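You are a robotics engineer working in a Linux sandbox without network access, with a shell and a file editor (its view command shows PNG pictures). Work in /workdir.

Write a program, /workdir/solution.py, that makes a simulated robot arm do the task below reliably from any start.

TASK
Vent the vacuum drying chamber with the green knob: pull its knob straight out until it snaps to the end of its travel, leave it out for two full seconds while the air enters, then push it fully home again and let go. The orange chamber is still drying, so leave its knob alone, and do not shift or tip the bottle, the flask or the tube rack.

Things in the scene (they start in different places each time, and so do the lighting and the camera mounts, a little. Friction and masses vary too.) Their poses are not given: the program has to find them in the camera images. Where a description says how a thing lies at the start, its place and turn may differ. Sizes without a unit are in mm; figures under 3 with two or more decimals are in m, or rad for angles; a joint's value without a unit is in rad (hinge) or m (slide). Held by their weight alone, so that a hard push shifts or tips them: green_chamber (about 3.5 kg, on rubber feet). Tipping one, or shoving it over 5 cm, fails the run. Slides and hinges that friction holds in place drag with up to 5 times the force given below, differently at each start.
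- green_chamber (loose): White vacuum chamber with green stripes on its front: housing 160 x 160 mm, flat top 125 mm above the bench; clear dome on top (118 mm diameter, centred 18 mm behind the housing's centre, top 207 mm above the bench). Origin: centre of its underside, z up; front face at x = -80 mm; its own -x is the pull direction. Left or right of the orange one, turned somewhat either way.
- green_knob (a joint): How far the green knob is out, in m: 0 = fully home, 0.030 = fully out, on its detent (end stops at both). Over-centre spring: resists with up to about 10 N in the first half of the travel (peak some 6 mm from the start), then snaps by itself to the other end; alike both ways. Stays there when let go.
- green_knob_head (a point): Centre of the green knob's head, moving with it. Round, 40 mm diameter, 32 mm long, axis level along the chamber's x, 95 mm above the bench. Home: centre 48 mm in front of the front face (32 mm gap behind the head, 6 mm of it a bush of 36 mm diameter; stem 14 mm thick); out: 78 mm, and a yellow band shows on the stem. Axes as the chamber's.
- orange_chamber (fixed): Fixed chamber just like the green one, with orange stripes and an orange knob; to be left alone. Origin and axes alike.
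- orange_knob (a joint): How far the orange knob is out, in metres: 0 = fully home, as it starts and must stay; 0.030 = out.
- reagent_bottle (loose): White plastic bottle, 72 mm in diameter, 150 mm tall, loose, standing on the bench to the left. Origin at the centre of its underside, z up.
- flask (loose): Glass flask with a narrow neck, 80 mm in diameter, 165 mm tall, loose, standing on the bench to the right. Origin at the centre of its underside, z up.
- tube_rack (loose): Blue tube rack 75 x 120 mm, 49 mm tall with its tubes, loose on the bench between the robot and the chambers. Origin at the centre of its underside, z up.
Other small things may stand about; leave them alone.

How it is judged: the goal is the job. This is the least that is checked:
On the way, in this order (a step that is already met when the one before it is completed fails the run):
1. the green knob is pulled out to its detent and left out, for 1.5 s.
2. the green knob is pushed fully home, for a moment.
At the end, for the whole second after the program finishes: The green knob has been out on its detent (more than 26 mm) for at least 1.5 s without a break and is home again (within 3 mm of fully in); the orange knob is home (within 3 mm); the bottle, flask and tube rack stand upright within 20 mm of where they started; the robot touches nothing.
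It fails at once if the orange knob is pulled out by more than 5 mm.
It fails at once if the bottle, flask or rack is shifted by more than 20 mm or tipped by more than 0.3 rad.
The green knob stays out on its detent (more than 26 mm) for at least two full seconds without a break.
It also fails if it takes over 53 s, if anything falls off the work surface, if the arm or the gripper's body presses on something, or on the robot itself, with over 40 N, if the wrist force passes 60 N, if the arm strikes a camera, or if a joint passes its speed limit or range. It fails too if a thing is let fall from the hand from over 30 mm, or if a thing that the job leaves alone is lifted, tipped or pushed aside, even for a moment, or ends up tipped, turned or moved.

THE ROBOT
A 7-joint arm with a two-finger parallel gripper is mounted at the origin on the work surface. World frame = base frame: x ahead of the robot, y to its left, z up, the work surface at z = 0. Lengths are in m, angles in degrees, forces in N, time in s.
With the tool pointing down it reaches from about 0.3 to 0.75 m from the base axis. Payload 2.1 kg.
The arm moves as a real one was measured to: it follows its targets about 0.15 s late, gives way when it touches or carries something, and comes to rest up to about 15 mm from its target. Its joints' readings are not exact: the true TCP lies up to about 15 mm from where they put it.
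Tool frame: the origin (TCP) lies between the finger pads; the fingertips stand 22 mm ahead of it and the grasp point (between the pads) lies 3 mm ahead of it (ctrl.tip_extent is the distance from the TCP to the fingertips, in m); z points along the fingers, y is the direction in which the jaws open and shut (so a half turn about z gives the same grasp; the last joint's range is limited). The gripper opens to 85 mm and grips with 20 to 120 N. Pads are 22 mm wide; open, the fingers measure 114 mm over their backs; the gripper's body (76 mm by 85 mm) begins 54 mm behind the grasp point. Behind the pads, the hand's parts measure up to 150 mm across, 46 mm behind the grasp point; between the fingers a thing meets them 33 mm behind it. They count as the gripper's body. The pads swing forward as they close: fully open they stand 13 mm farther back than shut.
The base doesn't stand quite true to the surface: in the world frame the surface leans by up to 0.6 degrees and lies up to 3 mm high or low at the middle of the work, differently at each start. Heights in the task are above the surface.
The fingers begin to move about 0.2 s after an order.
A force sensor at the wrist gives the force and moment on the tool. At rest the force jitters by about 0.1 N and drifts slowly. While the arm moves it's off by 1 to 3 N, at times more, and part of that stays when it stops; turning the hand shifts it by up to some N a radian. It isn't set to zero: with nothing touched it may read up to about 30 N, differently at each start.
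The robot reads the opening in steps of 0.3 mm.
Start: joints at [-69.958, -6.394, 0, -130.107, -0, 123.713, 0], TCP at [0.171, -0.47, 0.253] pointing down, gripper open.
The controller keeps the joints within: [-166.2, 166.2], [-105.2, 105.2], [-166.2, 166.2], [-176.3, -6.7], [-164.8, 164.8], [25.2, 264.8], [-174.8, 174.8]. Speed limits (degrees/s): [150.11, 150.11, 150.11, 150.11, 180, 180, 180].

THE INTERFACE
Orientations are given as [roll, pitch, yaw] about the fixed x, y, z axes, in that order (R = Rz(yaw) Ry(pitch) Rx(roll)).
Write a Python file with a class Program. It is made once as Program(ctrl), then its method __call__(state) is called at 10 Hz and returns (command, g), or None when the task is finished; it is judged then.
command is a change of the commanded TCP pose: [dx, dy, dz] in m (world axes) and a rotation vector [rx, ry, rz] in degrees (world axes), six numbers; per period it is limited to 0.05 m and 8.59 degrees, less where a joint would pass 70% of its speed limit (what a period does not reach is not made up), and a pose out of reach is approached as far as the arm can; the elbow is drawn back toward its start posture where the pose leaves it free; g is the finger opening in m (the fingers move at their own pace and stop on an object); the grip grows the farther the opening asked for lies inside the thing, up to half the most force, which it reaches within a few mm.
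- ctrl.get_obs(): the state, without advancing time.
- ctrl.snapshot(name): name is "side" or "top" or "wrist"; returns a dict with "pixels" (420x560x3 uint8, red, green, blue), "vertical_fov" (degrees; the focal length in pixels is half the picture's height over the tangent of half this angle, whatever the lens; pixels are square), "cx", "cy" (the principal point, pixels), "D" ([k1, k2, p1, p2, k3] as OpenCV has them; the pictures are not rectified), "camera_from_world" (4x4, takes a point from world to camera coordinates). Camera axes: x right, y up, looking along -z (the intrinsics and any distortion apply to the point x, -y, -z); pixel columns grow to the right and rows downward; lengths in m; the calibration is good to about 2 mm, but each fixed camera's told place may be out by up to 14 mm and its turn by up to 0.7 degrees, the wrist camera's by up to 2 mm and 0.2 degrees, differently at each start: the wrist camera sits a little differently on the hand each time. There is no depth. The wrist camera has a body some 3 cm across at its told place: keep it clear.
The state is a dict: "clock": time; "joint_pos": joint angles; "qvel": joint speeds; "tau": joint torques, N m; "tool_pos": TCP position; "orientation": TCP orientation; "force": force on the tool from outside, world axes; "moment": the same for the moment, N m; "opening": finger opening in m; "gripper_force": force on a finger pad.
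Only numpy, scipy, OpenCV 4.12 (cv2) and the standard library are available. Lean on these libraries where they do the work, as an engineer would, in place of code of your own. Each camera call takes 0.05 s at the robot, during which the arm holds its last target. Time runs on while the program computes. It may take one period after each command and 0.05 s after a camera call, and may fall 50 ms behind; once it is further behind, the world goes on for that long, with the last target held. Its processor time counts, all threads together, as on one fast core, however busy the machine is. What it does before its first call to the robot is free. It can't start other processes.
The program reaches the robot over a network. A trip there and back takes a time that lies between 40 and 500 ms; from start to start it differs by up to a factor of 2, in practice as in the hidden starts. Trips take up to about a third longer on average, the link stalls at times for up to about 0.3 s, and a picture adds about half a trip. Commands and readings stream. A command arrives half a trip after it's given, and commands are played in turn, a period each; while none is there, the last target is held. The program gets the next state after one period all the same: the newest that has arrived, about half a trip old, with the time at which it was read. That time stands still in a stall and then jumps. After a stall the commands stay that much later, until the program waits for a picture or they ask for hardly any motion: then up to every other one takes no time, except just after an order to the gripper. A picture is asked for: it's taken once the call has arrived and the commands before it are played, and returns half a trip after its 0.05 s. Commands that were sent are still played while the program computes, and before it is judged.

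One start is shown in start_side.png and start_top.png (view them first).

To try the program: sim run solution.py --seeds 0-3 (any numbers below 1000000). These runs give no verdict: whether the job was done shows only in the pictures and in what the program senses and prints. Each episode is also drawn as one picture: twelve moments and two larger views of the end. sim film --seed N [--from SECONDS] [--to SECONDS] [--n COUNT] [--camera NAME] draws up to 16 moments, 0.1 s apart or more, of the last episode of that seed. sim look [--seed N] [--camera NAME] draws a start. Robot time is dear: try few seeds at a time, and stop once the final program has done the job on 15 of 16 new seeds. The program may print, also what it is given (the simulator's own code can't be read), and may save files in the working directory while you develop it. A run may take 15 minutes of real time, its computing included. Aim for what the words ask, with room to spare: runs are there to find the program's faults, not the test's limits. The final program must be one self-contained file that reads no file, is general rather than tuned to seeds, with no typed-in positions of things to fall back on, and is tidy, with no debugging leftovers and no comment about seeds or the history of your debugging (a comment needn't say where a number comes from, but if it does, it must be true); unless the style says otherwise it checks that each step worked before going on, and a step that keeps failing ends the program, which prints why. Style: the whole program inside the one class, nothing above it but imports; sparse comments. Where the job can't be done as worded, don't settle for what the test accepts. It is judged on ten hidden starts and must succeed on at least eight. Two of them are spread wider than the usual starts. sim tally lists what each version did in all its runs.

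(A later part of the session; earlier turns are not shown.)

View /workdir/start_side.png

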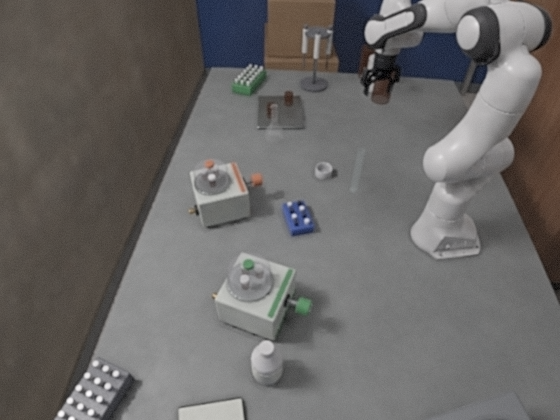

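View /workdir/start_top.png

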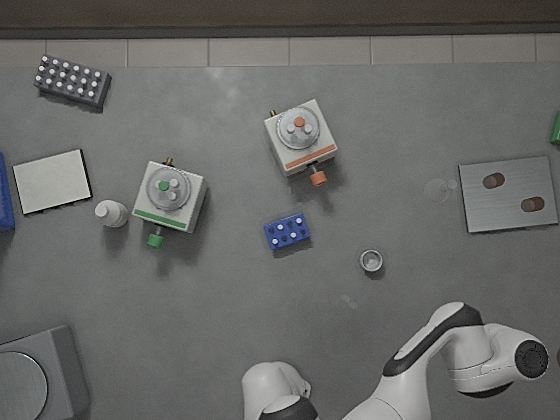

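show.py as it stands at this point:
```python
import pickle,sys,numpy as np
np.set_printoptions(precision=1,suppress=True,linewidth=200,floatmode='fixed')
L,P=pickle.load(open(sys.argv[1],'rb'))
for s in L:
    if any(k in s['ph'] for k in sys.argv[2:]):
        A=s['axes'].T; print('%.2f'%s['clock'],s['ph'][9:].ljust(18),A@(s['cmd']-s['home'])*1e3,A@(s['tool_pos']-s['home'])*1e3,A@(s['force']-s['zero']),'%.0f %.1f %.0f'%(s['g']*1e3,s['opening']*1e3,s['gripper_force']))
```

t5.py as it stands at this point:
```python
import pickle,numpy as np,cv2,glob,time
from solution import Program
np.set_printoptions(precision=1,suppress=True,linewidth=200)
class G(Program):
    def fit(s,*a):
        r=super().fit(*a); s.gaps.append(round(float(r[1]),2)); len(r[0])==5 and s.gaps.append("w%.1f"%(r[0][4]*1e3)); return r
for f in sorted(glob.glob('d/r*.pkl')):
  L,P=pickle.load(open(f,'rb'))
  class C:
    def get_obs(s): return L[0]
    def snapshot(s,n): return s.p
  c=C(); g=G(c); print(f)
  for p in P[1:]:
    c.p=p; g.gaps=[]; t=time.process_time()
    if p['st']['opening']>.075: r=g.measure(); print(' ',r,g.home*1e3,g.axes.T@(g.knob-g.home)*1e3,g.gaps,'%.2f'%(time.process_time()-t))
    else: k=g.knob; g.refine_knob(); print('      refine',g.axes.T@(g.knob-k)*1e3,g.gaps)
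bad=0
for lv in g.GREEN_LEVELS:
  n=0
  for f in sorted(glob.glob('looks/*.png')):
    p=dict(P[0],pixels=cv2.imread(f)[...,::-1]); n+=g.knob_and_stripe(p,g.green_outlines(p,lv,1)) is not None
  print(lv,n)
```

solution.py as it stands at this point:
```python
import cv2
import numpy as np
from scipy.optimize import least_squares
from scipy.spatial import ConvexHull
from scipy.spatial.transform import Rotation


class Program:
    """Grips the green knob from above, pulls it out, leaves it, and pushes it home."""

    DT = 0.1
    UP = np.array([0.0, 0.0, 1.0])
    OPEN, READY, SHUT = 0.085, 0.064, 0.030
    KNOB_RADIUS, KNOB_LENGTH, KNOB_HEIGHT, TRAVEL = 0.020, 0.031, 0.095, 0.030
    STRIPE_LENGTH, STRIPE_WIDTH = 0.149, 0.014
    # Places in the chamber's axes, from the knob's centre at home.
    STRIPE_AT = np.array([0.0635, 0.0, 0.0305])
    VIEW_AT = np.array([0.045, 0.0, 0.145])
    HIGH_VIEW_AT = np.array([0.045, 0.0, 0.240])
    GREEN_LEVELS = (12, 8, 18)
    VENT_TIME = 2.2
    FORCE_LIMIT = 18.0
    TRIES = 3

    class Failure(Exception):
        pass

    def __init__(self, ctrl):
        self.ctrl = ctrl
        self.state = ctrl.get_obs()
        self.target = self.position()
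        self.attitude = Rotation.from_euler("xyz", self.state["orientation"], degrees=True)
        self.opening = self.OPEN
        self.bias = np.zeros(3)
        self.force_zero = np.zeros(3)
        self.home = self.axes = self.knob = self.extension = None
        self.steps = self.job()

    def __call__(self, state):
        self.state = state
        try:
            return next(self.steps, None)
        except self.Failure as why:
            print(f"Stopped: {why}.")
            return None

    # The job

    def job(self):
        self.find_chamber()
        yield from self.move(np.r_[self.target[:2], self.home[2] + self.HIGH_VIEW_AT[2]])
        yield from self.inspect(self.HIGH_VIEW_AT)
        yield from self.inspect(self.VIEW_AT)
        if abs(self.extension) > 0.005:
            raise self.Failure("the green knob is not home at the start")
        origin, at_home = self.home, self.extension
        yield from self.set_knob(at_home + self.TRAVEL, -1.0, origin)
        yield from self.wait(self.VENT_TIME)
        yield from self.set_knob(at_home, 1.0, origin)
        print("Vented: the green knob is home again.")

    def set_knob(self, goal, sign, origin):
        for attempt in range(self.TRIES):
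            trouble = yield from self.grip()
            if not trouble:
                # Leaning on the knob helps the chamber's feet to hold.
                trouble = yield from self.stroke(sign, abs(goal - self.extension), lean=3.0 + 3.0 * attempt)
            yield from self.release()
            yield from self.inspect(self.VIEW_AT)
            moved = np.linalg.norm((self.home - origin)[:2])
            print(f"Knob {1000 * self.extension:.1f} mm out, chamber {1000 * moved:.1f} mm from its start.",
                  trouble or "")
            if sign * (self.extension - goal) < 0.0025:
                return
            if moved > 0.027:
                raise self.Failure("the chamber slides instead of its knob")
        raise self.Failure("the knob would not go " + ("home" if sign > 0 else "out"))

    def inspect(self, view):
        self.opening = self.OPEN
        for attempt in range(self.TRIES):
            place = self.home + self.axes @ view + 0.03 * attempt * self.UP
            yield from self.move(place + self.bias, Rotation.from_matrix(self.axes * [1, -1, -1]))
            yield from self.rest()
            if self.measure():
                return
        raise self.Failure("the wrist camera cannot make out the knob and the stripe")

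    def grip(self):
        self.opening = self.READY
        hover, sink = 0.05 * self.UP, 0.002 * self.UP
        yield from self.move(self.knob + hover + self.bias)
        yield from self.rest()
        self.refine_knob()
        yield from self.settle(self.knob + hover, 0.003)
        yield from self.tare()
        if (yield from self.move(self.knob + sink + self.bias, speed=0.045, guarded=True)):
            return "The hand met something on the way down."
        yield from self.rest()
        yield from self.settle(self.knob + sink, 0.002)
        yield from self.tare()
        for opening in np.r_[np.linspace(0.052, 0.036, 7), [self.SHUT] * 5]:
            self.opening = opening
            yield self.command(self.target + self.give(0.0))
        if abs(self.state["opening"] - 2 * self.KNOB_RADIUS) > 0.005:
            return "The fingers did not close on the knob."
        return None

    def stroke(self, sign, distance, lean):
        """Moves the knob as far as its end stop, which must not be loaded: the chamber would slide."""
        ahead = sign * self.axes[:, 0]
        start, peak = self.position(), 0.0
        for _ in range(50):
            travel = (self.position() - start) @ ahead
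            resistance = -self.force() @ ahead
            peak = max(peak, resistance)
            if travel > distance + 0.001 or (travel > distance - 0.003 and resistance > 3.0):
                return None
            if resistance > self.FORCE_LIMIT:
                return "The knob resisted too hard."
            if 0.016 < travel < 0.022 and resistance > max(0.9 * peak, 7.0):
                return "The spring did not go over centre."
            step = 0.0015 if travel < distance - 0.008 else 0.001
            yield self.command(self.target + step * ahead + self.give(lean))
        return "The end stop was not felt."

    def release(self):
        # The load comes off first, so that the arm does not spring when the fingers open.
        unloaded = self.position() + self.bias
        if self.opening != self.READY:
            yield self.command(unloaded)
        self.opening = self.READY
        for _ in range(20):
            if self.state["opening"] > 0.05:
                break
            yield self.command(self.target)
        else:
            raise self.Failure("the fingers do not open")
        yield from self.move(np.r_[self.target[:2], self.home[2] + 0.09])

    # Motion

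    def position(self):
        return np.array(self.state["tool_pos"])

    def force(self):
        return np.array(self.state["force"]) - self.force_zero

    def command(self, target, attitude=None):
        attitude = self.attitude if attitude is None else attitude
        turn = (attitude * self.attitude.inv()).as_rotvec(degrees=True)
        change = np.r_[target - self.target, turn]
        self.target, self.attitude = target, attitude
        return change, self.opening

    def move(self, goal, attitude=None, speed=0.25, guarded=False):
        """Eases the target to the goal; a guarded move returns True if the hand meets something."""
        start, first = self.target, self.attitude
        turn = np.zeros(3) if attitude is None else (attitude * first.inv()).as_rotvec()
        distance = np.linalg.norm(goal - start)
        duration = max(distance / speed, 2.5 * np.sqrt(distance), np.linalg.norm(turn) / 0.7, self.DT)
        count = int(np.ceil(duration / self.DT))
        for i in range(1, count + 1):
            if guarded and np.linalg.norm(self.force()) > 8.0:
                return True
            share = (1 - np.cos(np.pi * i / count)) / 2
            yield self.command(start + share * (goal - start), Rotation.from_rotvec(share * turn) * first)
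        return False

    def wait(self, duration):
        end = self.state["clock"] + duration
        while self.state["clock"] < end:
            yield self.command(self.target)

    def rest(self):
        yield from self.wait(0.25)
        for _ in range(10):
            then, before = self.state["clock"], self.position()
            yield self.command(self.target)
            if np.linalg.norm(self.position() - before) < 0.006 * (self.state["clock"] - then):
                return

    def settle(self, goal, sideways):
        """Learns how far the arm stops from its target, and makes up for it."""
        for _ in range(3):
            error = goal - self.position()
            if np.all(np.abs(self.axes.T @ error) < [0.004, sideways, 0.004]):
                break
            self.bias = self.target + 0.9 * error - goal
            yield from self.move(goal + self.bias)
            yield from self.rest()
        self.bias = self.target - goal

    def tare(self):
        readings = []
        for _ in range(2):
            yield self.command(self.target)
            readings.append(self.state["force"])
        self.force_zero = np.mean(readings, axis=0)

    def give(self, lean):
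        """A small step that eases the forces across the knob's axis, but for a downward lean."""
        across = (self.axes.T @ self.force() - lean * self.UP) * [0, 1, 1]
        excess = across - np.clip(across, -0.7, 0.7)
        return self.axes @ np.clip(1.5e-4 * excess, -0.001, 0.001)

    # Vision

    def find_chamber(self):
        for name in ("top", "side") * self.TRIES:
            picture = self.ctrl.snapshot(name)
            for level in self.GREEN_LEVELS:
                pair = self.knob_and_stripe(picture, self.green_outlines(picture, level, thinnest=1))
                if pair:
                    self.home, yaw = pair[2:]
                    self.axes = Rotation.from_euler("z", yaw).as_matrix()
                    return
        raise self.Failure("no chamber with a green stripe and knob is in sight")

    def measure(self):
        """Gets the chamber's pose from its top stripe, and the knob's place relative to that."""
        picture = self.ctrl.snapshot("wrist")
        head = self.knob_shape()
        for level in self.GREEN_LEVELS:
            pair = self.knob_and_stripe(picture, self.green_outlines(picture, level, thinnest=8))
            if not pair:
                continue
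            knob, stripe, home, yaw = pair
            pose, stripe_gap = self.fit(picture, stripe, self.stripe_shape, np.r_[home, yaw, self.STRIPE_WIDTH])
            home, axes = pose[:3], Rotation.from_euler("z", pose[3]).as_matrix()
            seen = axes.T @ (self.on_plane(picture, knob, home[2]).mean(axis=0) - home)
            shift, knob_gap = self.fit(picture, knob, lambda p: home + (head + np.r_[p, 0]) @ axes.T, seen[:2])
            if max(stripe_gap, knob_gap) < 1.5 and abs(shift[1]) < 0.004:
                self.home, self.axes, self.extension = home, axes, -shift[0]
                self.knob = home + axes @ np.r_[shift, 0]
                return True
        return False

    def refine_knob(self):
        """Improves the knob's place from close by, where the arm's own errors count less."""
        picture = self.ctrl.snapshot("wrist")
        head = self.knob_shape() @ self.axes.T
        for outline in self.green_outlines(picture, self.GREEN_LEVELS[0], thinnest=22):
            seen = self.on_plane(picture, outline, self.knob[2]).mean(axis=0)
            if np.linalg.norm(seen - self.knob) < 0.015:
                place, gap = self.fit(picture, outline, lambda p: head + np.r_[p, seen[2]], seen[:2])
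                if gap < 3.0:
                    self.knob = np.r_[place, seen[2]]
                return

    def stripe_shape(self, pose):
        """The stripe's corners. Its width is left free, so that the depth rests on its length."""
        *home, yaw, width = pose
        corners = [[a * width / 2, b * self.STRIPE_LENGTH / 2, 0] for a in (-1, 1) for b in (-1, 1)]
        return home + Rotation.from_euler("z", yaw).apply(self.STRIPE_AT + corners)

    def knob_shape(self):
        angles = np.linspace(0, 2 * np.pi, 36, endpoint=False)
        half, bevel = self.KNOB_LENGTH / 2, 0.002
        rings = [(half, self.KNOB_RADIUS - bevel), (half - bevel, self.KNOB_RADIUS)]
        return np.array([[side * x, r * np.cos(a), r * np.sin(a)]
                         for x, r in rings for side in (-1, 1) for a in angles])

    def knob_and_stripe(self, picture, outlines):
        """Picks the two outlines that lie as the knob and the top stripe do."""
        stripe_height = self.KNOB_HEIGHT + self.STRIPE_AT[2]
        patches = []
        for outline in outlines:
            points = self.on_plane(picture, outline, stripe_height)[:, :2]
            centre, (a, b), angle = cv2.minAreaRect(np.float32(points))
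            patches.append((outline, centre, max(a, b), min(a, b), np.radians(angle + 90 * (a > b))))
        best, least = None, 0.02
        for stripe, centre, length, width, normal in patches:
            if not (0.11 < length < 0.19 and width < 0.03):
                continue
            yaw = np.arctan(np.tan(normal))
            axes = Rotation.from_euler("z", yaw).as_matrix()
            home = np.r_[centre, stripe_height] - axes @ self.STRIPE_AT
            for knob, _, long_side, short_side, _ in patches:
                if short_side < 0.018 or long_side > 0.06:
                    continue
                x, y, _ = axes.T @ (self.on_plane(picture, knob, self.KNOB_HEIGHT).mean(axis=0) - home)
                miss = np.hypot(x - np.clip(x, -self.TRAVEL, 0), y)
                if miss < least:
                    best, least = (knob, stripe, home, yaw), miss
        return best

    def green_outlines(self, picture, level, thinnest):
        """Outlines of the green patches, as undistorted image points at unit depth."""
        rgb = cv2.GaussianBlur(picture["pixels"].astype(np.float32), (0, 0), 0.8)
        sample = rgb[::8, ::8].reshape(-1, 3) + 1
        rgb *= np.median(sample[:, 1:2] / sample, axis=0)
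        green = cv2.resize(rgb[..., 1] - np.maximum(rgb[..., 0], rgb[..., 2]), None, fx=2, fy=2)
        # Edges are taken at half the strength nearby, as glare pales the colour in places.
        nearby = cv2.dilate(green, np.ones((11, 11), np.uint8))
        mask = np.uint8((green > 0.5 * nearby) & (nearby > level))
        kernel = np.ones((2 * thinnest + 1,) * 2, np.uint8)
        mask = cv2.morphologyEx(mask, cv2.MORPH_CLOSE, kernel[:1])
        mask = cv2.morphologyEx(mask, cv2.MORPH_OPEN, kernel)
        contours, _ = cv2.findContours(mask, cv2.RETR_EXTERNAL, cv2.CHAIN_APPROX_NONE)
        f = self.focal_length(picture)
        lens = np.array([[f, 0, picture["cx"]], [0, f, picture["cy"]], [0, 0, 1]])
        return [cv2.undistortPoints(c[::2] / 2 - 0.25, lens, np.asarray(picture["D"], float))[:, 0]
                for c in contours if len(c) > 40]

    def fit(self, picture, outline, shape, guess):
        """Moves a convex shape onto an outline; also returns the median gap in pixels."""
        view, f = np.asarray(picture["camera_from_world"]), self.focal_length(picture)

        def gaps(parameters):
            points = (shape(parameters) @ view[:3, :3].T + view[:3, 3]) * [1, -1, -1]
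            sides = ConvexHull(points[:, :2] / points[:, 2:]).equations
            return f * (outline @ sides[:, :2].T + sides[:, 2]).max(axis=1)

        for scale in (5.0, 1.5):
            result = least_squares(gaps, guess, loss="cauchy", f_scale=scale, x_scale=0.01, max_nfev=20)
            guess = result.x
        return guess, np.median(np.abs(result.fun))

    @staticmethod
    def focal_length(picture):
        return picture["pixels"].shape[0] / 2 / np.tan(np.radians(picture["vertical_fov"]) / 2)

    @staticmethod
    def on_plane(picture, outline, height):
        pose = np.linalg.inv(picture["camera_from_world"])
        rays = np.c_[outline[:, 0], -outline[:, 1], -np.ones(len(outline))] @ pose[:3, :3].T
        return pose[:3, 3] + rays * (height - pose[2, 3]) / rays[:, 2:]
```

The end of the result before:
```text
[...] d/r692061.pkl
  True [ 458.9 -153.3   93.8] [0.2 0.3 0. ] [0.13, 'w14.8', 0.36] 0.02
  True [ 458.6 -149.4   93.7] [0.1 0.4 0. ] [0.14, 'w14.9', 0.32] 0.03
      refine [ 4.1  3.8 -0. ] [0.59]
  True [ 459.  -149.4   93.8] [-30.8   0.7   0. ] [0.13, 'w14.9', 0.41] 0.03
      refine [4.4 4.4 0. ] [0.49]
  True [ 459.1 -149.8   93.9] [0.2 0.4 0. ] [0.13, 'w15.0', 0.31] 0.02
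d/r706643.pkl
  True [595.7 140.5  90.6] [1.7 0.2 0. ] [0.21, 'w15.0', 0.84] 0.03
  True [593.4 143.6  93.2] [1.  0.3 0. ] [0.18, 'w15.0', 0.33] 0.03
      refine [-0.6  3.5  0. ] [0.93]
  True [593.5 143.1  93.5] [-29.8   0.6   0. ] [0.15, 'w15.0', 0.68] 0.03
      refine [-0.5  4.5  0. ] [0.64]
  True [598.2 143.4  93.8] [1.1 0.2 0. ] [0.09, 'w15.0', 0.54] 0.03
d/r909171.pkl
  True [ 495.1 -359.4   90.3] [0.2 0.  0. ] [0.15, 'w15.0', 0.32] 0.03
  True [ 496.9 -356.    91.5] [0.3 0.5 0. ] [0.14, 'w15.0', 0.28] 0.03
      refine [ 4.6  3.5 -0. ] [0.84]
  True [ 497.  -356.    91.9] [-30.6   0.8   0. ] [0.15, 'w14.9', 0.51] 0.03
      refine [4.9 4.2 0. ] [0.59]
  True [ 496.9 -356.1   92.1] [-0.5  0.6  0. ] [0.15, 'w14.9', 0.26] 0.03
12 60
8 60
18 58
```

```bash
cd /workdir; python3 show.py d/r706643.pkl stroke | tail -34; cat > t6.py <<'E'
import pickle,numpy as np,glob,sys,itertools
import cv2
im=np.full((900,1400,3),255,np.uint8)
for i in range(-2,17,2): cv2.line(im,(0,760-i*45),(1400,760-i*45),(200,200,200)); cv2.putText(im,'%dN'%i,(0,760-i*45),0,.5,(0,0,0))
for i in range(0,40,5): cv2.line(im,(80+i*33,0),(80+i*33,900),(200,200,200)); cv2.putText(im,'%dmm'%i,(80+i*33,890),0,.5,(0,0,0))
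for f in sys.argv[1:]:
  L,P=pickle.load(open(f,'rb'))
  idx=[i for i,s in enumerate(L) if 'stroke' in s['ph']]
  for n,seg in enumerate(np.split(idx,np.where(np.diff(idx)>1)[0]+1)):
    S=L[seg[0]:seg[-1]+7]; a=S[0]['axes'][:,0]*(1 if n else -1)
    q=np.array([[(s['tool_pos']-S[0]['tool_pos'])@a*1e3,-(s['force']-s['zero'])@a] for s in S])
    cv2.polylines(im,[np.int32(q*[33,-45]+[80,760])],False,(0,0,255) if n else (255,0,0),1,cv2.LINE_AA)
cv2.imwrite('m.png',im)
E
python3 t6.py d/r*.pkl
```

View /workdir/m.png

```text
26.84 stroke             [-8.8 11.5  1.2] [-23.8   9.2   2.2] [-6.5 -1.4  1.4] 30 38.6 60
26.94 stroke             [-7.3 11.3  1.2] [-22.6   9.2   2.2] [-6.8 -1.6  2.1] 30 38.6 60
27.04 stroke             [-5.8 11.2  1.1] [-21.2   9.1   2.2] [-6.7 -1.3  2.2] 30 38.6 60
27.14 stroke             [-4.3 11.1  1.1] [-19.5   9.1   2.3] [-6.3 -1.5  2.0] 30 38.6 60
27.24 stroke             [-2.8 11.0  1.0] [-17.4   9.1   2.3] [-5.1 -1.8  1.8] 30 38.6 60
27.34 stroke             [-1.3 10.9  0.9] [-14.7   9.0   2.3] [-3.8 -1.4  1.4] 30 38.6 60
27.44 stroke             [ 0.2 10.8  0.6] [-11.2   8.9   2.4] [-2.1 -0.8  0.8] 30 38.6 60
27.54 stroke             [ 1.7 10.8  0.4] [-7.2  8.9  2.3] [-0.3 -0.8  0.8] 30 38.6 60
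27.64 stroke             [ 3.2 10.7  0.3] [-3.4  8.8  2.3] [ 0.3 -1.5  1.3] 30 38.6 60
27.74 stroke             [ 4.7 10.5  0.2] [-0.8  8.8  2.3] [ 0.2 -2.0  1.6] 30 38.6 60
27.84 stroke             [ 5.7 10.3  0.1] [0.5 8.7 2.3] [-0.6 -2.4  1.9] 30 38.6 60
27.94 stroke             [ 6.7 10.1  0.1] [1.1 8.7 2.3] [-1.2 -1.9  2.3] 30 38.6 60
28.03 stroke             [7.7 9.9 0.1] [1.7 8.7 2.3] [-1.2 -1.9  2.3] 30 38.6 60
28.14 stroke             [8.7 9.8 0.1] [2.4 8.6 2.2] [-3.3 -1.3  3.8] 30 38.6 60
28.23 stroke             [9.7 9.7 0.1] [2.4 8.6 2.3] [-2.9 -1.4  2.8] 30 38.6 60
28.34 stroke             [10.7  9.6  0.1] [2.4 8.5 2.3] [-3.7 -1.1  2.7] 30 38.6 60
28.44 stroke             [11.7  9.6  0.1] [2.5 8.5 2.3] [-4.4 -1.0  2.9] 30 38.6 60
28.54 stroke             [12.7  9.6  0.1] [2.5 8.5 2.3] [-5.2 -0.7  3.1] 30 38.6 60
28.64 stroke             [13.7  9.6  0.1] [2.5 8.4 2.3] [-5.9 -0.7  3.2] 30 38.6 60
28.74 stroke             [14.7  9.6  0.1] [2.6 8.4 2.3] [-6.8 -0.5  3.3] 30 38.6 60
28.84 stroke             [15.7  9.6  0.1] [2.6 8.3 2.3] [-7.2 -0.7  3.6] 30 38.6 60
28.93 stroke             [16.7  9.6  0.2] [2.6 8.3 2.3] [-8.1 -0.6  3.9] 30 38.6 60
29.04 stroke             [17.7  9.6  0.2] [2.7 8.3 2.3] [-8.7 -0.8  3.9] 30 38.6 60
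29.14 stroke             [18.7  9.5  0.2] [2.7 8.3 2.3] [-9.6 -0.9  4.0] 30 38.6 60
29.23 stroke             [19.7  9.5  0.3] [2.7 8.2 2.3] [-10.3  -0.9   4.2] 30 38.6 60
29.34 stroke             [20.7  9.5  0.4] [2.8 8.2 2.3] [-11.2  -1.0   4.2] 30 38.6 60
29.44 stroke             [21.7  9.4  0.5] [2.8 8.2 2.4] [-11.6  -0.9   4.6] 30 38.6 60
29.54 stroke             [22.7  9.4  0.6] [2.8 8.1 2.4] [-12.0  -0.8   4.4] 30 38.6 60
29.63 stroke             [23.7  9.4  0.7] [2.8 8.1 2.4] [-12.8  -0.9   4.5] 30 38.6 60
29.74 stroke             [24.7  9.4  0.8] [2.9 8.1 2.4] [-13.6  -0.7   4.3] 30 38.6 60
29.83 stroke             [25.7  9.4  0.9] [2.9 8.1 2.4] [-14.3  -0.9   4.4] 30 38.6 60
29.94 stroke             [26.7  9.4  0.9] [3.0 8.1 2.4] [-13.7  -0.3   3.4] 30 38.6 60
30.04 stroke             [27.7  9.4  1.0] [4.2 8.6 2.4] [-14.1   0.1   4.1] 30 38.6 60
30.14 stroke             [28.7  9.4  1.0] [5.3 9.0 2.4] [-14.0   0.3   4.0] 30 38.6 60
```

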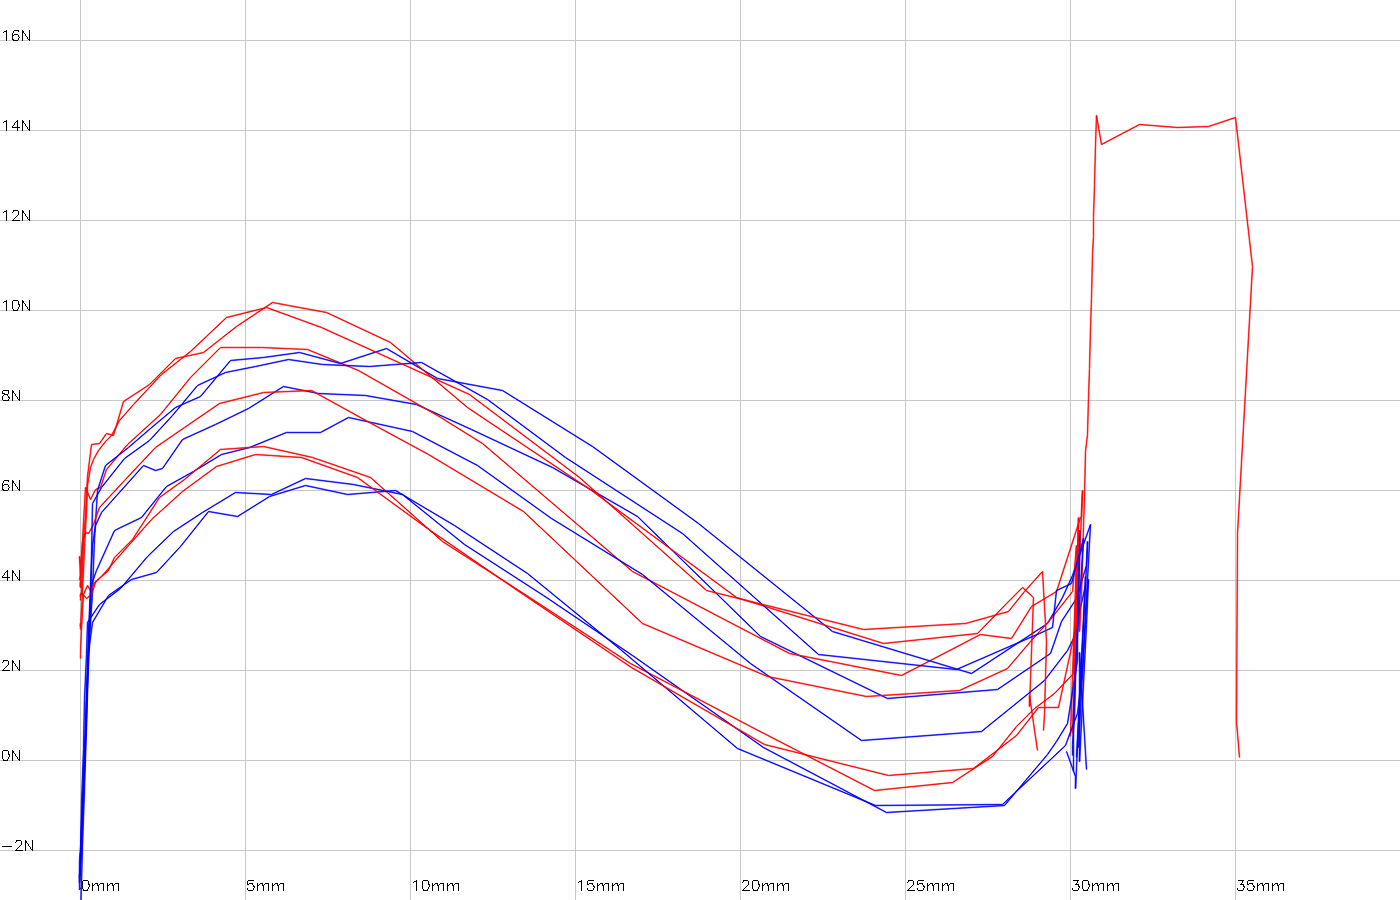

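```bash
cd /workdir; python3 - <<'E'
s=open('solution.py').read()
a=s.index('    def stroke('); b=s.index('    def release(')
s=s[:a]+'''    def stroke(self, sign, distance, lean):
        """Moves the knob onto its end stop, and no harder than that: the chamber would slide."""
        ahead = sign * self.axes[:, 0]
        start, peak, stop_force = self.position(), 0.0, 8.0
        for _ in range(60):
            travel = (self.position() - start) @ ahead
            resistance = -self.force() @ ahead
            peak = max(peak, resistance)
            if travel > self.TRAVEL / 2:
                stop_force = min(stop_force, resistance + 4.5)
            if travel > distance - 0.005 and resistance > stop_force:
                return None
            if travel > distance + 0.002:
                break
            if resistance > self.FORCE_LIMIT:
                return "The knob resisted too hard."
            if 0.017 < travel < 0.023 and resistance > max(0.9 * peak, 7.0):
                return "The spring did not go over centre."
            step = 0.0015 if travel < distance - 0.008 else 0.001
            yield self.command(self.target + step * ahead + self.give(lean))
        return "The end stop was not felt."

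'''+s[b:]
s=s.replace('''                # Leaning on the knob helps the chamber's feet to hold.
                trouble = yield from self.stroke(sign, abs(goal - self.extension), lean=3.0 + 3.0 * attempt)
''','''                distance = min(abs(goal - self.extension), self.TRAVEL)
                # Leaning on the knob helps the chamber's feet to hold.
                trouble = yield from self.stroke(sign, distance, lean=3.0 + 2.5 * attempt)
''').replace("0.149, 0.014","0.150, 0.015").replace("abs(shift[1]) < 0.004","abs(shift[1]) < 0.003")
open('solution.py','w').write(s)
E
python3 t5.py | grep -c True;  python3 t5.py | grep -E "False|\[\]"; mkdir -p old; mv d/r*.pkl old/; cat solution.py wrap.txt > dev.py; sim run dev.py --seeds 122; sim run dev.py --seeds 20-22; python3 t6.py d/r*.pkl
```

View /workdir/m.png

```text
24
seed 122: ran (32.24 s)
  peaks (forces smoothed over 0.04 s; joint_speed as a share of its limit): {'wrist_N': 6.93, 'joint_speed': 0.25}
  printed:
    4.6 True [596.6 140.2  88.4] -20.4 [1.1 0.2 0. ] [0.23, 0.55]
    6.2 True [594.  143.4  91.6] -20.0 [0.5 0.2 0. ] [0.16, 0.21]
       refine [0.  3.8 0. ] [0.93]
    17.2 True [594.1 143.6  91.9] -20.1 [-30.3   0.3   0. ] [0.15, 0.51]
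    Knob 30.3 mm out, chamber 0.3 mm from its start. 
       refine [ 0.6  4.4 -0. ] [0.6]
    30.7 True [593.9 143.5  92.2] -20.0 [0.6 0.2 0. ] [0.14, 0.3]
    Knob -0.6 mm out, chamber 0.1 mm from its start. 
    Vented: the green knob is home again.
    d/r706643.pkl
seed 122 drawn, picture: /workdir/pics/film_11_122.png
1 run
seed 20: ran (31.34 s)
  peaks (forces smoothed over 0.04 s; joint_speed as a share of its limit): {'wrist_N': 8.18, 'joint_speed': 0.23}
  printed:
    3.2 True [ 445.7 -251.4   94.8] -14.8 [ 0.2 -0.2  0. ] [0.14, 0.34]
    4.8 True [ 447.1 -248.4   96.3] -14.4 [0.2 0.1 0. ] [0.14, 0.18]
       refine [ 2.5  5.  -0. ] [0.89]
    15.8 True [ 447.3 -248.2   96.3] -14.3 [-30.5   0.6   0. ] [0.16, 0.58]
    Knob 30.5 mm out, chamber 0.2 mm from its start. 
       refine [2.6 5.5 0. ] [0.66]
    29.7 True [ 447.5 -248.2   96.4] -14.4 [0.4 0.2 0. ] [0.14, 0.3]
    Knob -0.4 mm out, chamber 0.4 mm from its start. 
    Vented: the green knob is home again.
    d/r5410089.pkl
seed 21: ran (32.74 s)
  peaks (forces smoothed over 0.04 s; joint_speed as a share of its limit): {'wrist_N': 7.65, 'joint_speed': 0.29}
  printed:
    5.3 True [508.2 262.2  91.3] -9.8 [0.5 0.2 0. ] [0.14, 0.29]
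    6.8 True [505.6 265.2  93.3] -9.3 [0.2 0.4 0. ] [0.17, 0.22]
       refine [0.4 3.9 0. ] [0.72]
    17.9 True [505.5 265.5  93.8] -9.3 [-30.5   0.6   0. ] [0.13, 0.73]
    Knob 30.5 mm out, chamber 0.3 mm from its start. 
       refine [ 0.9  4.3 -0. ] [0.6]
    31.3 True [505.4 265.4  94. ] -9.3 [0.4 0.4 0. ] [0.13, 0.25]
    Knob -0.4 mm out, chamber 0.3 mm from its start. 
    Vented: the green knob is home again.
    d/r3200074.pkl
seed 22: ran (33.12 s)
  peaks (forces smoothed over 0.04 s; joint_speed as a share of its limit): {'wrist_N': 10.35, 'joint_speed': 0.22}
  printed:
    3.5 True [ 515.9 -257.1   89.7] 7.8 [0.3 0.1 0. ] [0.13, 0.22]
    5.1 True [ 517.1 -253.8   91.3] 8.3 [0.1 0.4 0. ] [0.13, 0.39]
       refine [ 4.2  4.2 -0. ] [1.05]
    17.3 True [ 517.2 -253.8   91.5] 8.3 [-30.9   0.7   0. ] [0.14, 0.59]
    Knob 30.9 mm out, chamber 0.2 mm from its start. 
       refine [4.6 4.9 0. ] [0.92]
    31.6 True [ 517.1 -253.7   92. ] 8.3 [0.2 0.5 0. ] [0.15, 0.3]
    Knob -0.2 mm out, chamber 0.1 mm from its start. 
    Vented: the green knob is home again.
    d/r2063317.pkl
seed 20 drawn, picture: /workdir/pics/film_14_20.png
seed 21 drawn, picture: /workdir/pics/film_14_21.png
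seed 22 drawn, picture: /workdir/pics/film_14_22.png
3 run
```

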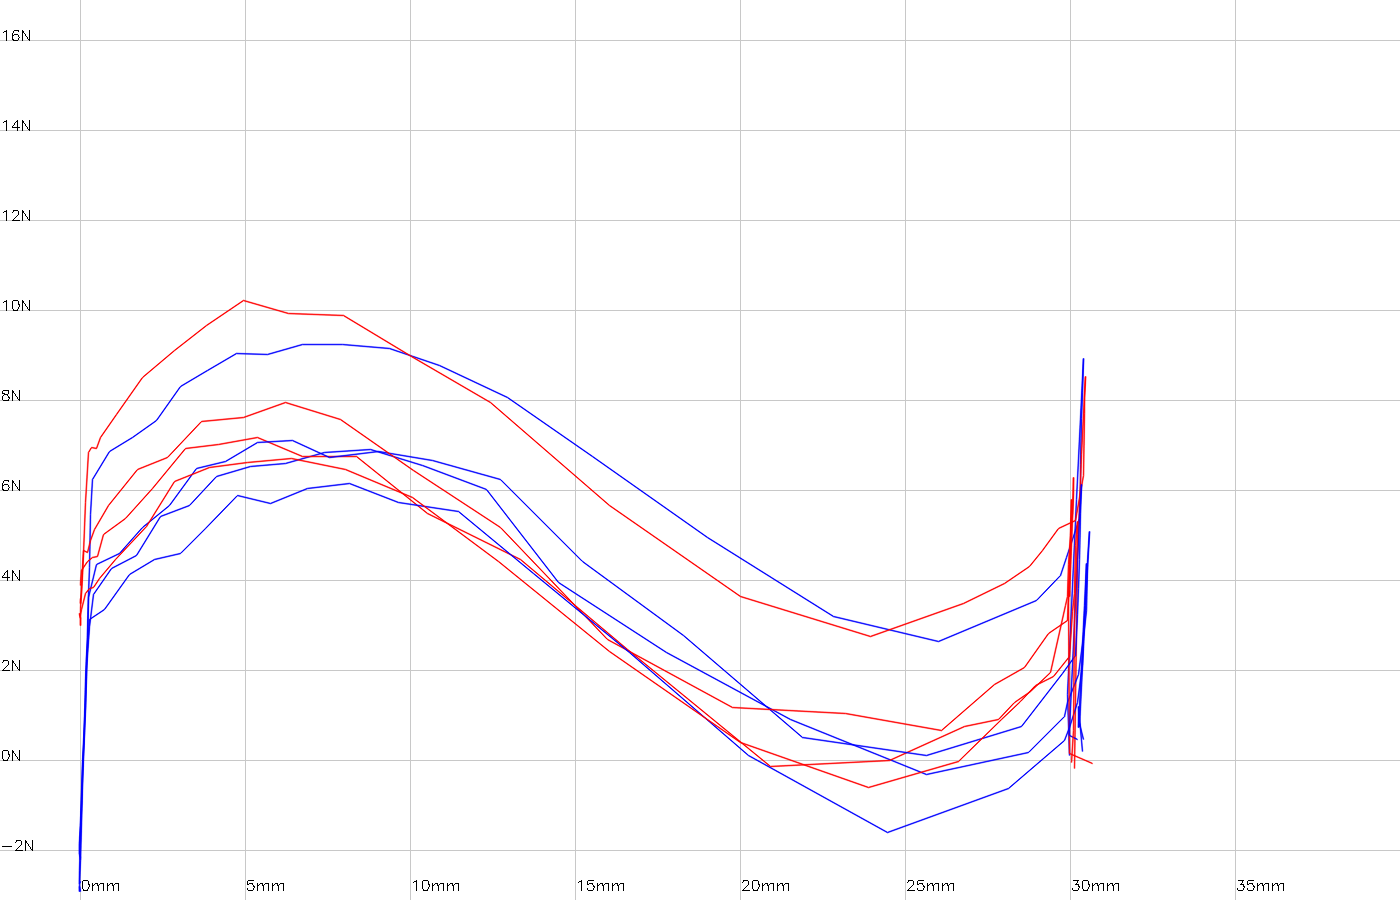

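```bash
cd /workdir; sed -n 1,165p solution.py; awk 'length>115' solution.py; sim run solution.py --seeds 5000-5007
```

```text
import cv2
import numpy as np
from scipy.optimize import least_squares
from scipy.spatial import ConvexHull
from scipy.spatial.transform import Rotation


class Program:
    """Grips the green knob from above, pulls it out, leaves it, and pushes it home."""

    DT = 0.1
    UP = np.array([0.0, 0.0, 1.0])
    OPEN, READY, SHUT = 0.085, 0.064, 0.030
    KNOB_RADIUS, KNOB_LENGTH, KNOB_HEIGHT, TRAVEL = 0.020, 0.031, 0.095, 0.030
    STRIPE_LENGTH, STRIPE_WIDTH = 0.150, 0.015
    # Places in the chamber's axes, from the knob's centre at home.
    STRIPE_AT = np.array([0.0635, 0.0, 0.0305])
    VIEW_AT = np.array([0.045, 0.0, 0.145])
    HIGH_VIEW_AT = np.array([0.045, 0.0, 0.240])
    GREEN_LEVELS = (12, 8, 18)
    VENT_TIME = 2.2
    FORCE_LIMIT = 18.0
    TRIES = 3

    class Failure(Exception):
        pass

    def __init__(self, ctrl):
        self.ctrl = ctrl
        self.state = ctrl.get_obs()
        self.target = self.position()
        self.attitude = Rotation.from_euler("xyz", self.state["orientation"], degrees=True)
        self.opening = self.OPEN
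        self.bias = np.zeros(3)
        self.force_zero = np.zeros(3)
        self.home = self.axes = self.knob = self.extension = None
        self.steps = self.job()

    def __call__(self, state):
        self.state = state
        try:
            return next(self.steps, None)
        except self.Failure as why:
            print(f"Stopped: {why}.")
            return None

    # The job

    def job(self):
        self.find_chamber()
        yield from self.move(np.r_[self.target[:2], self.home[2] + self.HIGH_VIEW_AT[2]])
        yield from self.inspect(self.HIGH_VIEW_AT)
        yield from self.inspect(self.VIEW_AT)
        if abs(self.extension) > 0.005:
            raise self.Failure("the green knob is not home at the start")
        origin, at_home = self.home, self.extension
        yield from self.set_knob(at_home + self.TRAVEL, -1.0, origin)
        yield from self.wait(self.VENT_TIME)
        yield from self.set_knob(at_home, 1.0, origin)
        print("Vented: the green knob is home again.")

    def set_knob(self, goal, sign, origin):
        for attempt in range(self.TRIES):
            trouble = yield from self.grip()
            if not trouble:
                distance = min(abs(goal - self.extension), self.TRAVEL)
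                # Leaning on the knob helps the chamber's feet to hold.
                trouble = yield from self.stroke(sign, distance, lean=3.0 + 2.5 * attempt)
            yield from self.release()
            yield from self.inspect(self.VIEW_AT)
            moved = np.linalg.norm((self.home - origin)[:2])
            print(f"Knob {1000 * self.extension:.1f} mm out, chamber {1000 * moved:.1f} mm from its start.",
                  trouble or "")
            if sign * (self.extension - goal) < 0.0025:
                return
            if moved > 0.027:
                raise self.Failure("the chamber slides instead of its knob")
        raise self.Failure("the knob would not go " + ("home" if sign > 0 else "out"))

    def inspect(self, view):
        self.opening = self.OPEN
        for attempt in range(self.TRIES):
            place = self.home + self.axes @ view + 0.03 * attempt * self.UP
            yield from self.move(place + self.bias, Rotation.from_matrix(self.axes * [1, -1, -1]))
            yield from self.rest()
            if self.measure():
                return
        raise self.Failure("the wrist camera cannot make out the knob and the stripe")

    def grip(self):
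        self.opening = self.READY
        hover, sink = 0.05 * self.UP, 0.002 * self.UP
        yield from self.move(self.knob + hover + self.bias)
        yield from self.rest()
        self.refine_knob()
        yield from self.settle(self.knob + hover, 0.003)
        yield from self.tare()
        if (yield from self.move(self.knob + sink + self.bias, speed=0.045, guarded=True)):
            return "The hand met something on the way down."
        yield from self.rest()
        yield from self.settle(self.knob + sink, 0.002)
        yield from self.tare()
        for opening in np.r_[np.linspace(0.052, 0.036, 7), [self.SHUT] * 5]:
            self.opening = opening
            yield self.command(self.target + self.give(0.0))
        if abs(self.state["opening"] - 2 * self.KNOB_RADIUS) > 0.005:
            return "The fingers did not close on the knob."
        return None

    def stroke(self, sign, distance, lean):
        """Moves the knob onto its end stop, and no harder than that: the chamber would slide."""
        ahead = sign * self.axes[:, 0]
        start, peak, stop_force = self.position(), 0.0, 8.0
        for _ in range(60):
            travel = (self.position() - start) @ ahead
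            resistance = -self.force() @ ahead
            peak = max(peak, resistance)
            if travel > self.TRAVEL / 2:
                stop_force = min(stop_force, resistance + 4.5)
            if travel > distance - 0.005 and resistance > stop_force:
                return None
            if travel > distance + 0.002:
                break
            if resistance > self.FORCE_LIMIT:
                return "The knob resisted too hard."
            if 0.017 < travel < 0.023 and resistance > max(0.9 * peak, 7.0):
                return "The spring did not go over centre."
            step = 0.0015 if travel < distance - 0.008 else 0.001
            yield self.command(self.target + step * ahead + self.give(lean))
        return "The end stop was not felt."

    def release(self):
        # The load comes off first, so that the arm does not spring when the fingers open.
        unloaded = self.position() + self.bias
        if self.opening != self.READY:
            yield self.command(unloaded)
        self.opening = self.READY
        for _ in range(20):
            if self.state["opening"] > 0.05:
                break
            yield self.command(self.target)
        else:
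            raise self.Failure("the fingers do not open")
        yield from self.move(np.r_[self.target[:2], self.home[2] + 0.09])

    # Motion

    def position(self):
        return np.array(self.state["tool_pos"])

    def force(self):
        return np.array(self.state["force"]) - self.force_zero

    def command(self, target, attitude=None):
        attitude = self.attitude if attitude is None else attitude
        turn = (attitude * self.attitude.inv()).as_rotvec(degrees=True)
        change = np.r_[target - self.target, turn]
        self.target, self.attitude = target, attitude
        return change, self.opening

    def move(self, goal, attitude=None, speed=0.25, guarded=False):
        """Eases the target to the goal; a guarded move returns True if the hand meets something."""
        start, first = self.target, self.attitude
        turn = np.zeros(3) if attitude is None else (attitude * first.inv()).as_rotvec()
        distance = np.linalg.norm(goal - start)
seed 5000: ran (31.87 s)
  peaks (forces smoothed over 0.04 s; joint_speed as a share of its limit): {'wrist_N': 9.67, 'joint_speed': 0.24}
  printed:
    Knob 30.8 mm out, chamber 0.2 mm from its start. 
    Knob -0.3 mm out, chamber 0.5 mm from its start. 
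    Vented: the green knob is home again.
seed 5001: ran (31.82 s)
  peaks (forces smoothed over 0.04 s; joint_speed as a share of its limit): {'wrist_N': 9.83, 'joint_speed': 0.19}
  printed:
    Knob 31.4 mm out, chamber 0.2 mm from its start. 
    Knob 0.2 mm out, chamber 0.2 mm from its start. 
    Vented: the green knob is home again.
seed 5002: ran (33.72 s)
  peaks (forces smoothed over 0.04 s; joint_speed as a share of its limit): {'wrist_N': 9.86, 'joint_speed': 0.26}
  printed:
    Knob 30.9 mm out, chamber 0.2 mm from its start. 
    Knob -0.3 mm out, chamber 0.7 mm from its start. 
    Vented: the green knob is home again.
seed 5003: ran (33.32 s)
  peaks (forces smoothed over 0.04 s; joint_speed as a share of its limit): {'wrist_N': 9.77, 'joint_speed': 0.27}
  printed:
    Knob 30.7 mm out, chamber 0.0 mm from its start. 
    Knob -0.3 mm out, chamber 0.4 mm from its start. 
    Vented: the green knob is home again.
seed 5004: ran (30.98 s)
  peaks (forces smoothed over 0.04 s; joint_speed as a share of its limit): {'wrist_N': 6.79, 'joint_speed': 0.22}
  printed:
    Knob 31.4 mm out, chamber 0.1 mm from its start. 
    Knob 0.3 mm out, chamber 0.5 mm from its start. 
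    Vented: the green knob is home again.
seed 5005: ran (32.42 s)
  peaks (forces smoothed over 0.04 s; joint_speed as a share of its limit): {'wrist_N': 7.68, 'joint_speed': 0.22}
  printed:
    Knob 31.4 mm out, chamber 0.3 mm from its start. 
    Knob 0.0 mm out, chamber 0.3 mm from its start. 
    Vented: the green knob is home again.
seed 5006: ran (33.71 s)
  peaks (forces smoothed over 0.04 s; joint_speed as a share of its limit): {'wrist_N': 9.01, 'joint_speed': 0.25}
  printed:
    Knob 30.6 mm out, chamber 0.1 mm from its start. 
    Knob -0.2 mm out, chamber 0.6 mm from its start. 
    Vented: the green knob is home again.
seed 5007: ran (31.77 s)
  peaks (forces smoothed over 0.04 s; joint_speed as a share of its limit): {'wrist_N': 9.54, 'joint_speed': 0.21}
  printed:
    Knob 31.4 mm out, chamber 0.8 mm from its start. 
    Knob 0.1 mm out, chamber 1.7 mm from its start. 
    Vented: the green knob is home again.
seed 5000 drawn, picture: /workdir/pics/film_22_5000.png
seed 5001 drawn, picture: /workdir/pics/film_22_5001.png
seed 5002 drawn, picture: /workdir/pics/film_22_5002.png
seed 5003 drawn, picture: /workdir/pics/film_22_5003.png
seed 5004 drawn, picture: /workdir/pics/film_22_5004.png
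seed 5005 drawn, picture: /workdir/pics/film_22_5005.png
seed 5006 drawn, picture: /workdir/pics/film_22_5006.png
seed 5007 drawn, picture: /workdir/pics/film_22_5007.png
8 run
```

```bash
cd /workdir; sim run solution.py --seeds 5008-5015 | grep -v drawn; sim tally; python3 -c "
import cv2,numpy as np,glob
im=[cv2.resize(cv2.imread(glob.glob(f'pics/film_*_{s}.png')[0])[675:],None,fx=.52,fy=.52,interpolation=cv2.INTER_AREA) for s in range(5000,5016)]
im+= [im[0]*0]*2
cv2.imwrite('m.png',np.vstack([np.hstack(im[i*3:i*3+3]) for i in range(6)]))"
```

View /workdir/m.png

```text
seed 5008: ran (33.05 s)
  peaks (forces smoothed over 0.04 s; joint_speed as a share of its limit): {'wrist_N': 8.98, 'joint_speed': 0.28}
  printed:
    Knob 31.1 mm out, chamber 0.5 mm from its start. 
    Knob 0.2 mm out, chamber 0.9 mm from its start. 
    Vented: the green knob is home again.
seed 5009: ran (32.79 s)
  peaks (forces smoothed over 0.04 s; joint_speed as a share of its limit): {'wrist_N': 9.95, 'joint_speed': 0.22}
  printed:
    Knob 31.0 mm out, chamber 0.4 mm from its start. 
    Knob 0.2 mm out, chamber 0.3 mm from its start. 
    Vented: the green knob is home again.
seed 5010: ran (31.27 s)
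  peaks (forces smoothed over 0.04 s; joint_speed as a share of its limit): {'wrist_N': 8.61, 'joint_speed': 0.22}
  printed:
    Knob 31.1 mm out, chamber 0.2 mm from its start. 
    Knob -0.2 mm out, chamber 0.5 mm from its start. 
    Vented: the green knob is home again.
seed 5011: ran (31.46 s)
  peaks (forces smoothed over 0.04 s; joint_speed as a share of its limit): {'wrist_N': 7.16, 'joint_speed': 0.21}
  printed:
    Knob 31.0 mm out, chamber 0.5 mm from its start. 
    Knob -0.2 mm out, chamber 0.5 mm from its start. 
    Vented: the green knob is home again.
seed 5012: ran (33.21 s)
  peaks (forces smoothed over 0.04 s; joint_speed as a share of its limit): {'wrist_N': 10.63, 'joint_speed': 0.25}
  printed:
    Knob 31.0 mm out, chamber 0.2 mm from its start. 
    Knob -0.0 mm out, chamber 0.3 mm from its start. 
    Vented: the green knob is home again.
seed 5013: ran (32.43 s)
  peaks (forces smoothed over 0.04 s; joint_speed as a share of its limit): {'wrist_N': 6.81, 'joint_speed': 0.3}
  printed:
    Knob 30.0 mm out, chamber 0.2 mm from its start. 
    Knob -0.7 mm out, chamber 0.2 mm from its start. 
    Vented: the green knob is home again.
seed 5014: ran (32.56 s)
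  peaks (forces smoothed over 0.04 s; joint_speed as a share of its limit): {'wrist_N': 10.7, 'joint_speed': 0.24}
  printed:
    Knob 30.9 mm out, chamber 0.4 mm from its start. 
    Knob -0.2 mm out, chamber 0.3 mm from its start. 
    Vented: the green knob is home again.
seed 5015: ran (32.31 s)
  peaks (forces smoothed over 0.04 s; joint_speed as a share of its limit): {'wrist_N': 9.92, 'joint_speed': 0.24}
  printed:
    Knob 30.2 mm out, chamber 0.2 mm from its start. 
    Knob -0.6 mm out, chamber 0.3 mm from its start. 
    Vented: the green knob is home again.
8 run
version 1, probe.py: 1 runs, on seeds 1; peak wrist force 0 N, highest fall 0 mm, largest shift of a thing to be left alone 0 mm
version 2, probe.py: 2 runs, on seeds 0-1; peak wrist force 1 N, highest fall 0 mm, largest shift of a thing to be left alone 0 mm
version 3, dev.py: 1 runs, on seeds 1; peak wrist force 14 N, highest fall 0 mm, largest shift of a thing to be left alone 0 mm
version 4, dev.py: 2 runs, on seeds 1-2; peak wrist force 9 N, highest fall 0 mm, largest shift of a thing to be left alone 0 mm
version 5, dev.py: 4 runs, on seeds 115,122,144-145; peak wrist force 15 N, highest fall 0 mm, largest shift of a thing to be left alone 0 mm
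version 6, dev.py: 4 runs, on seeds 20-22,122; peak wrist force 10 N, highest fall 0 mm, largest shift of a thing to be left alone 0 mm
version 7, solution.py as it stands: 16 runs, on seeds 5000-5015; peak wrist force 11 N, highest fall 0 mm, largest shift of a thing to be left alone 0 mm
```

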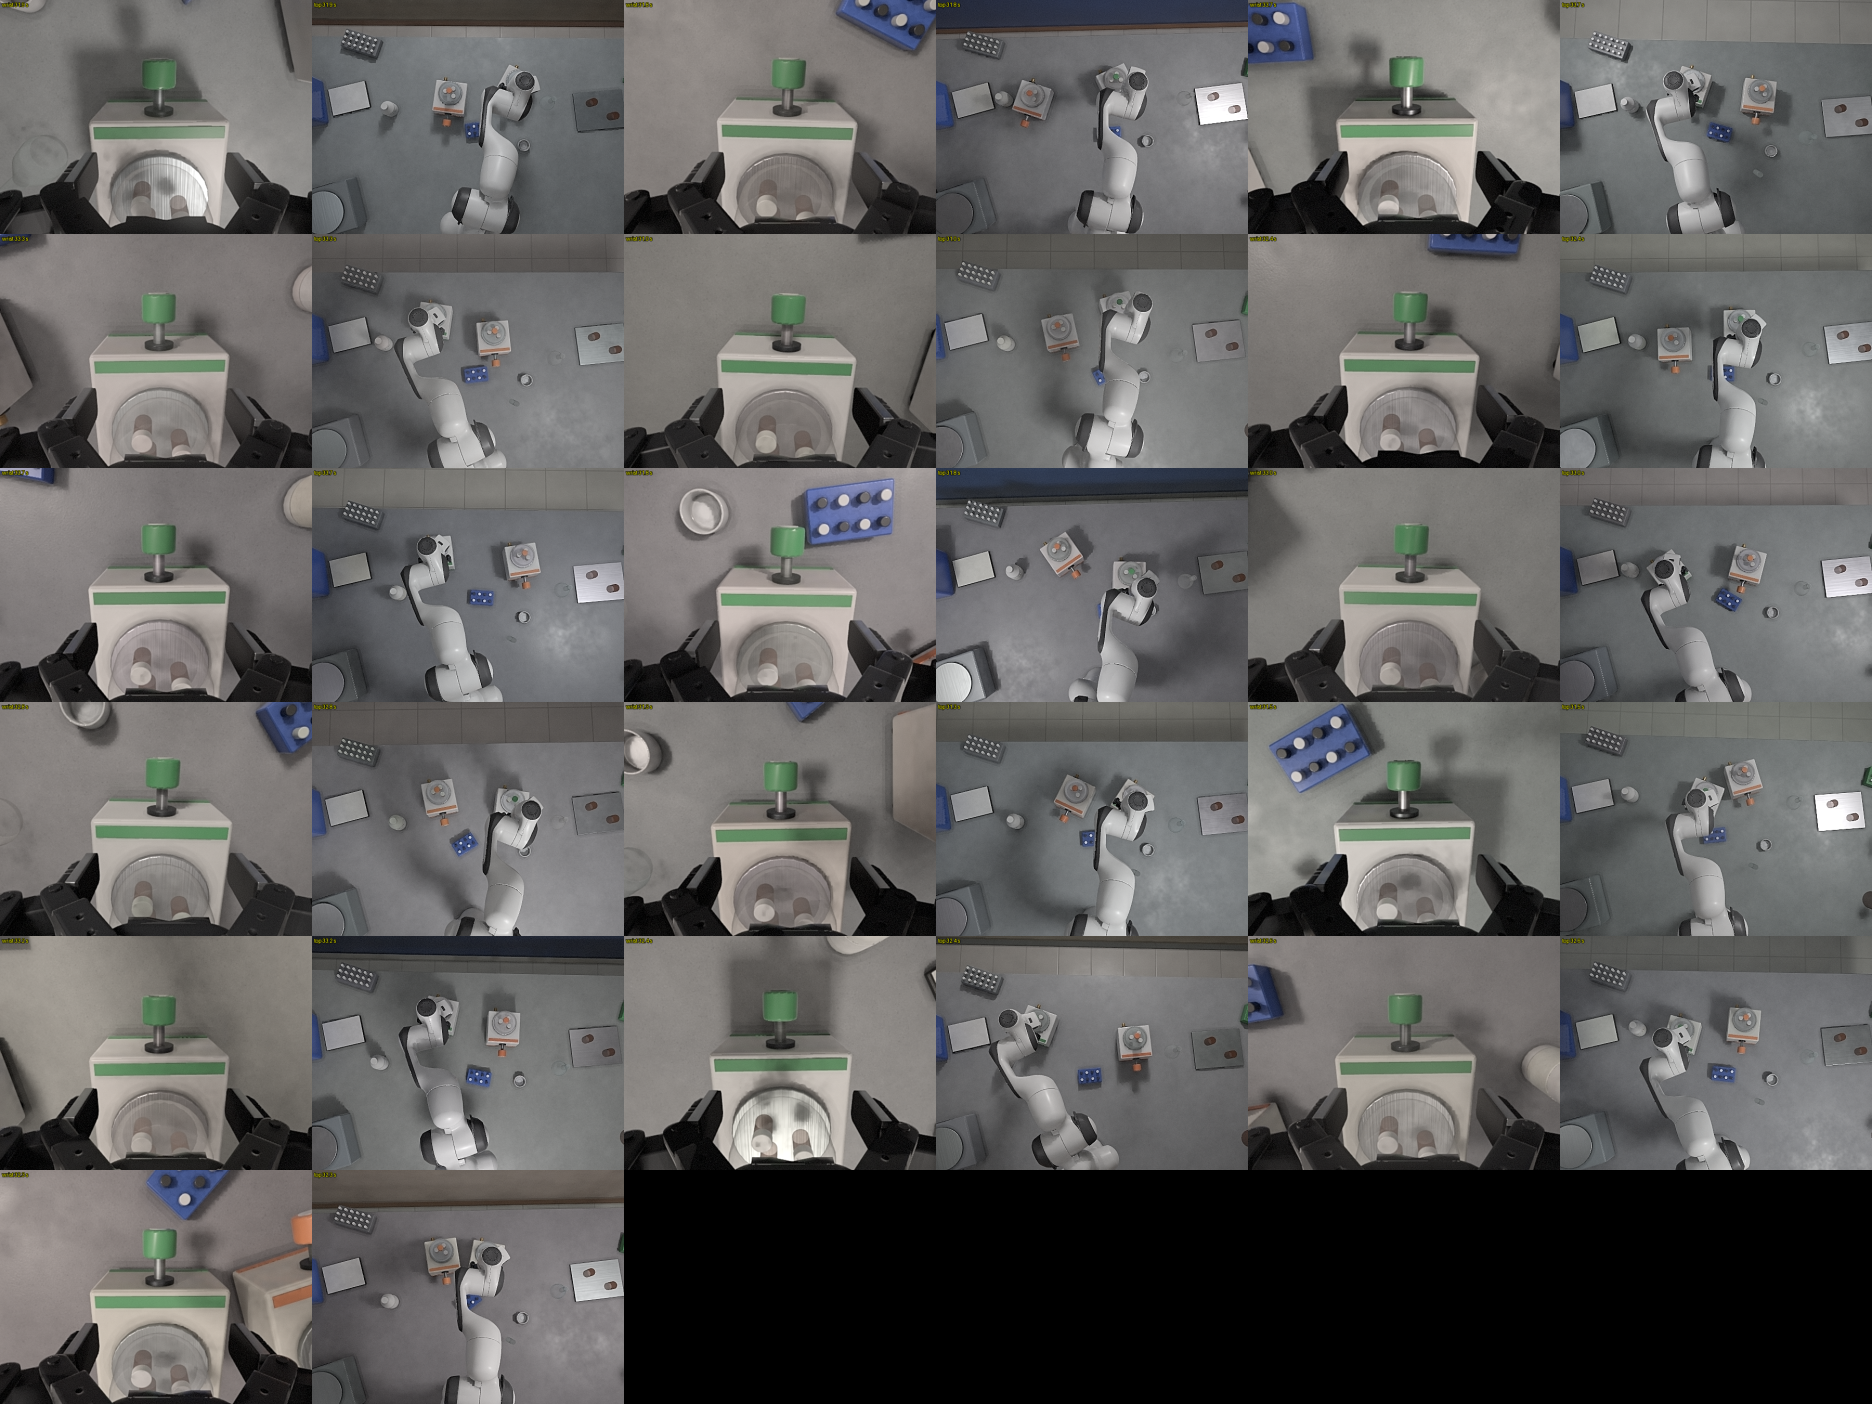

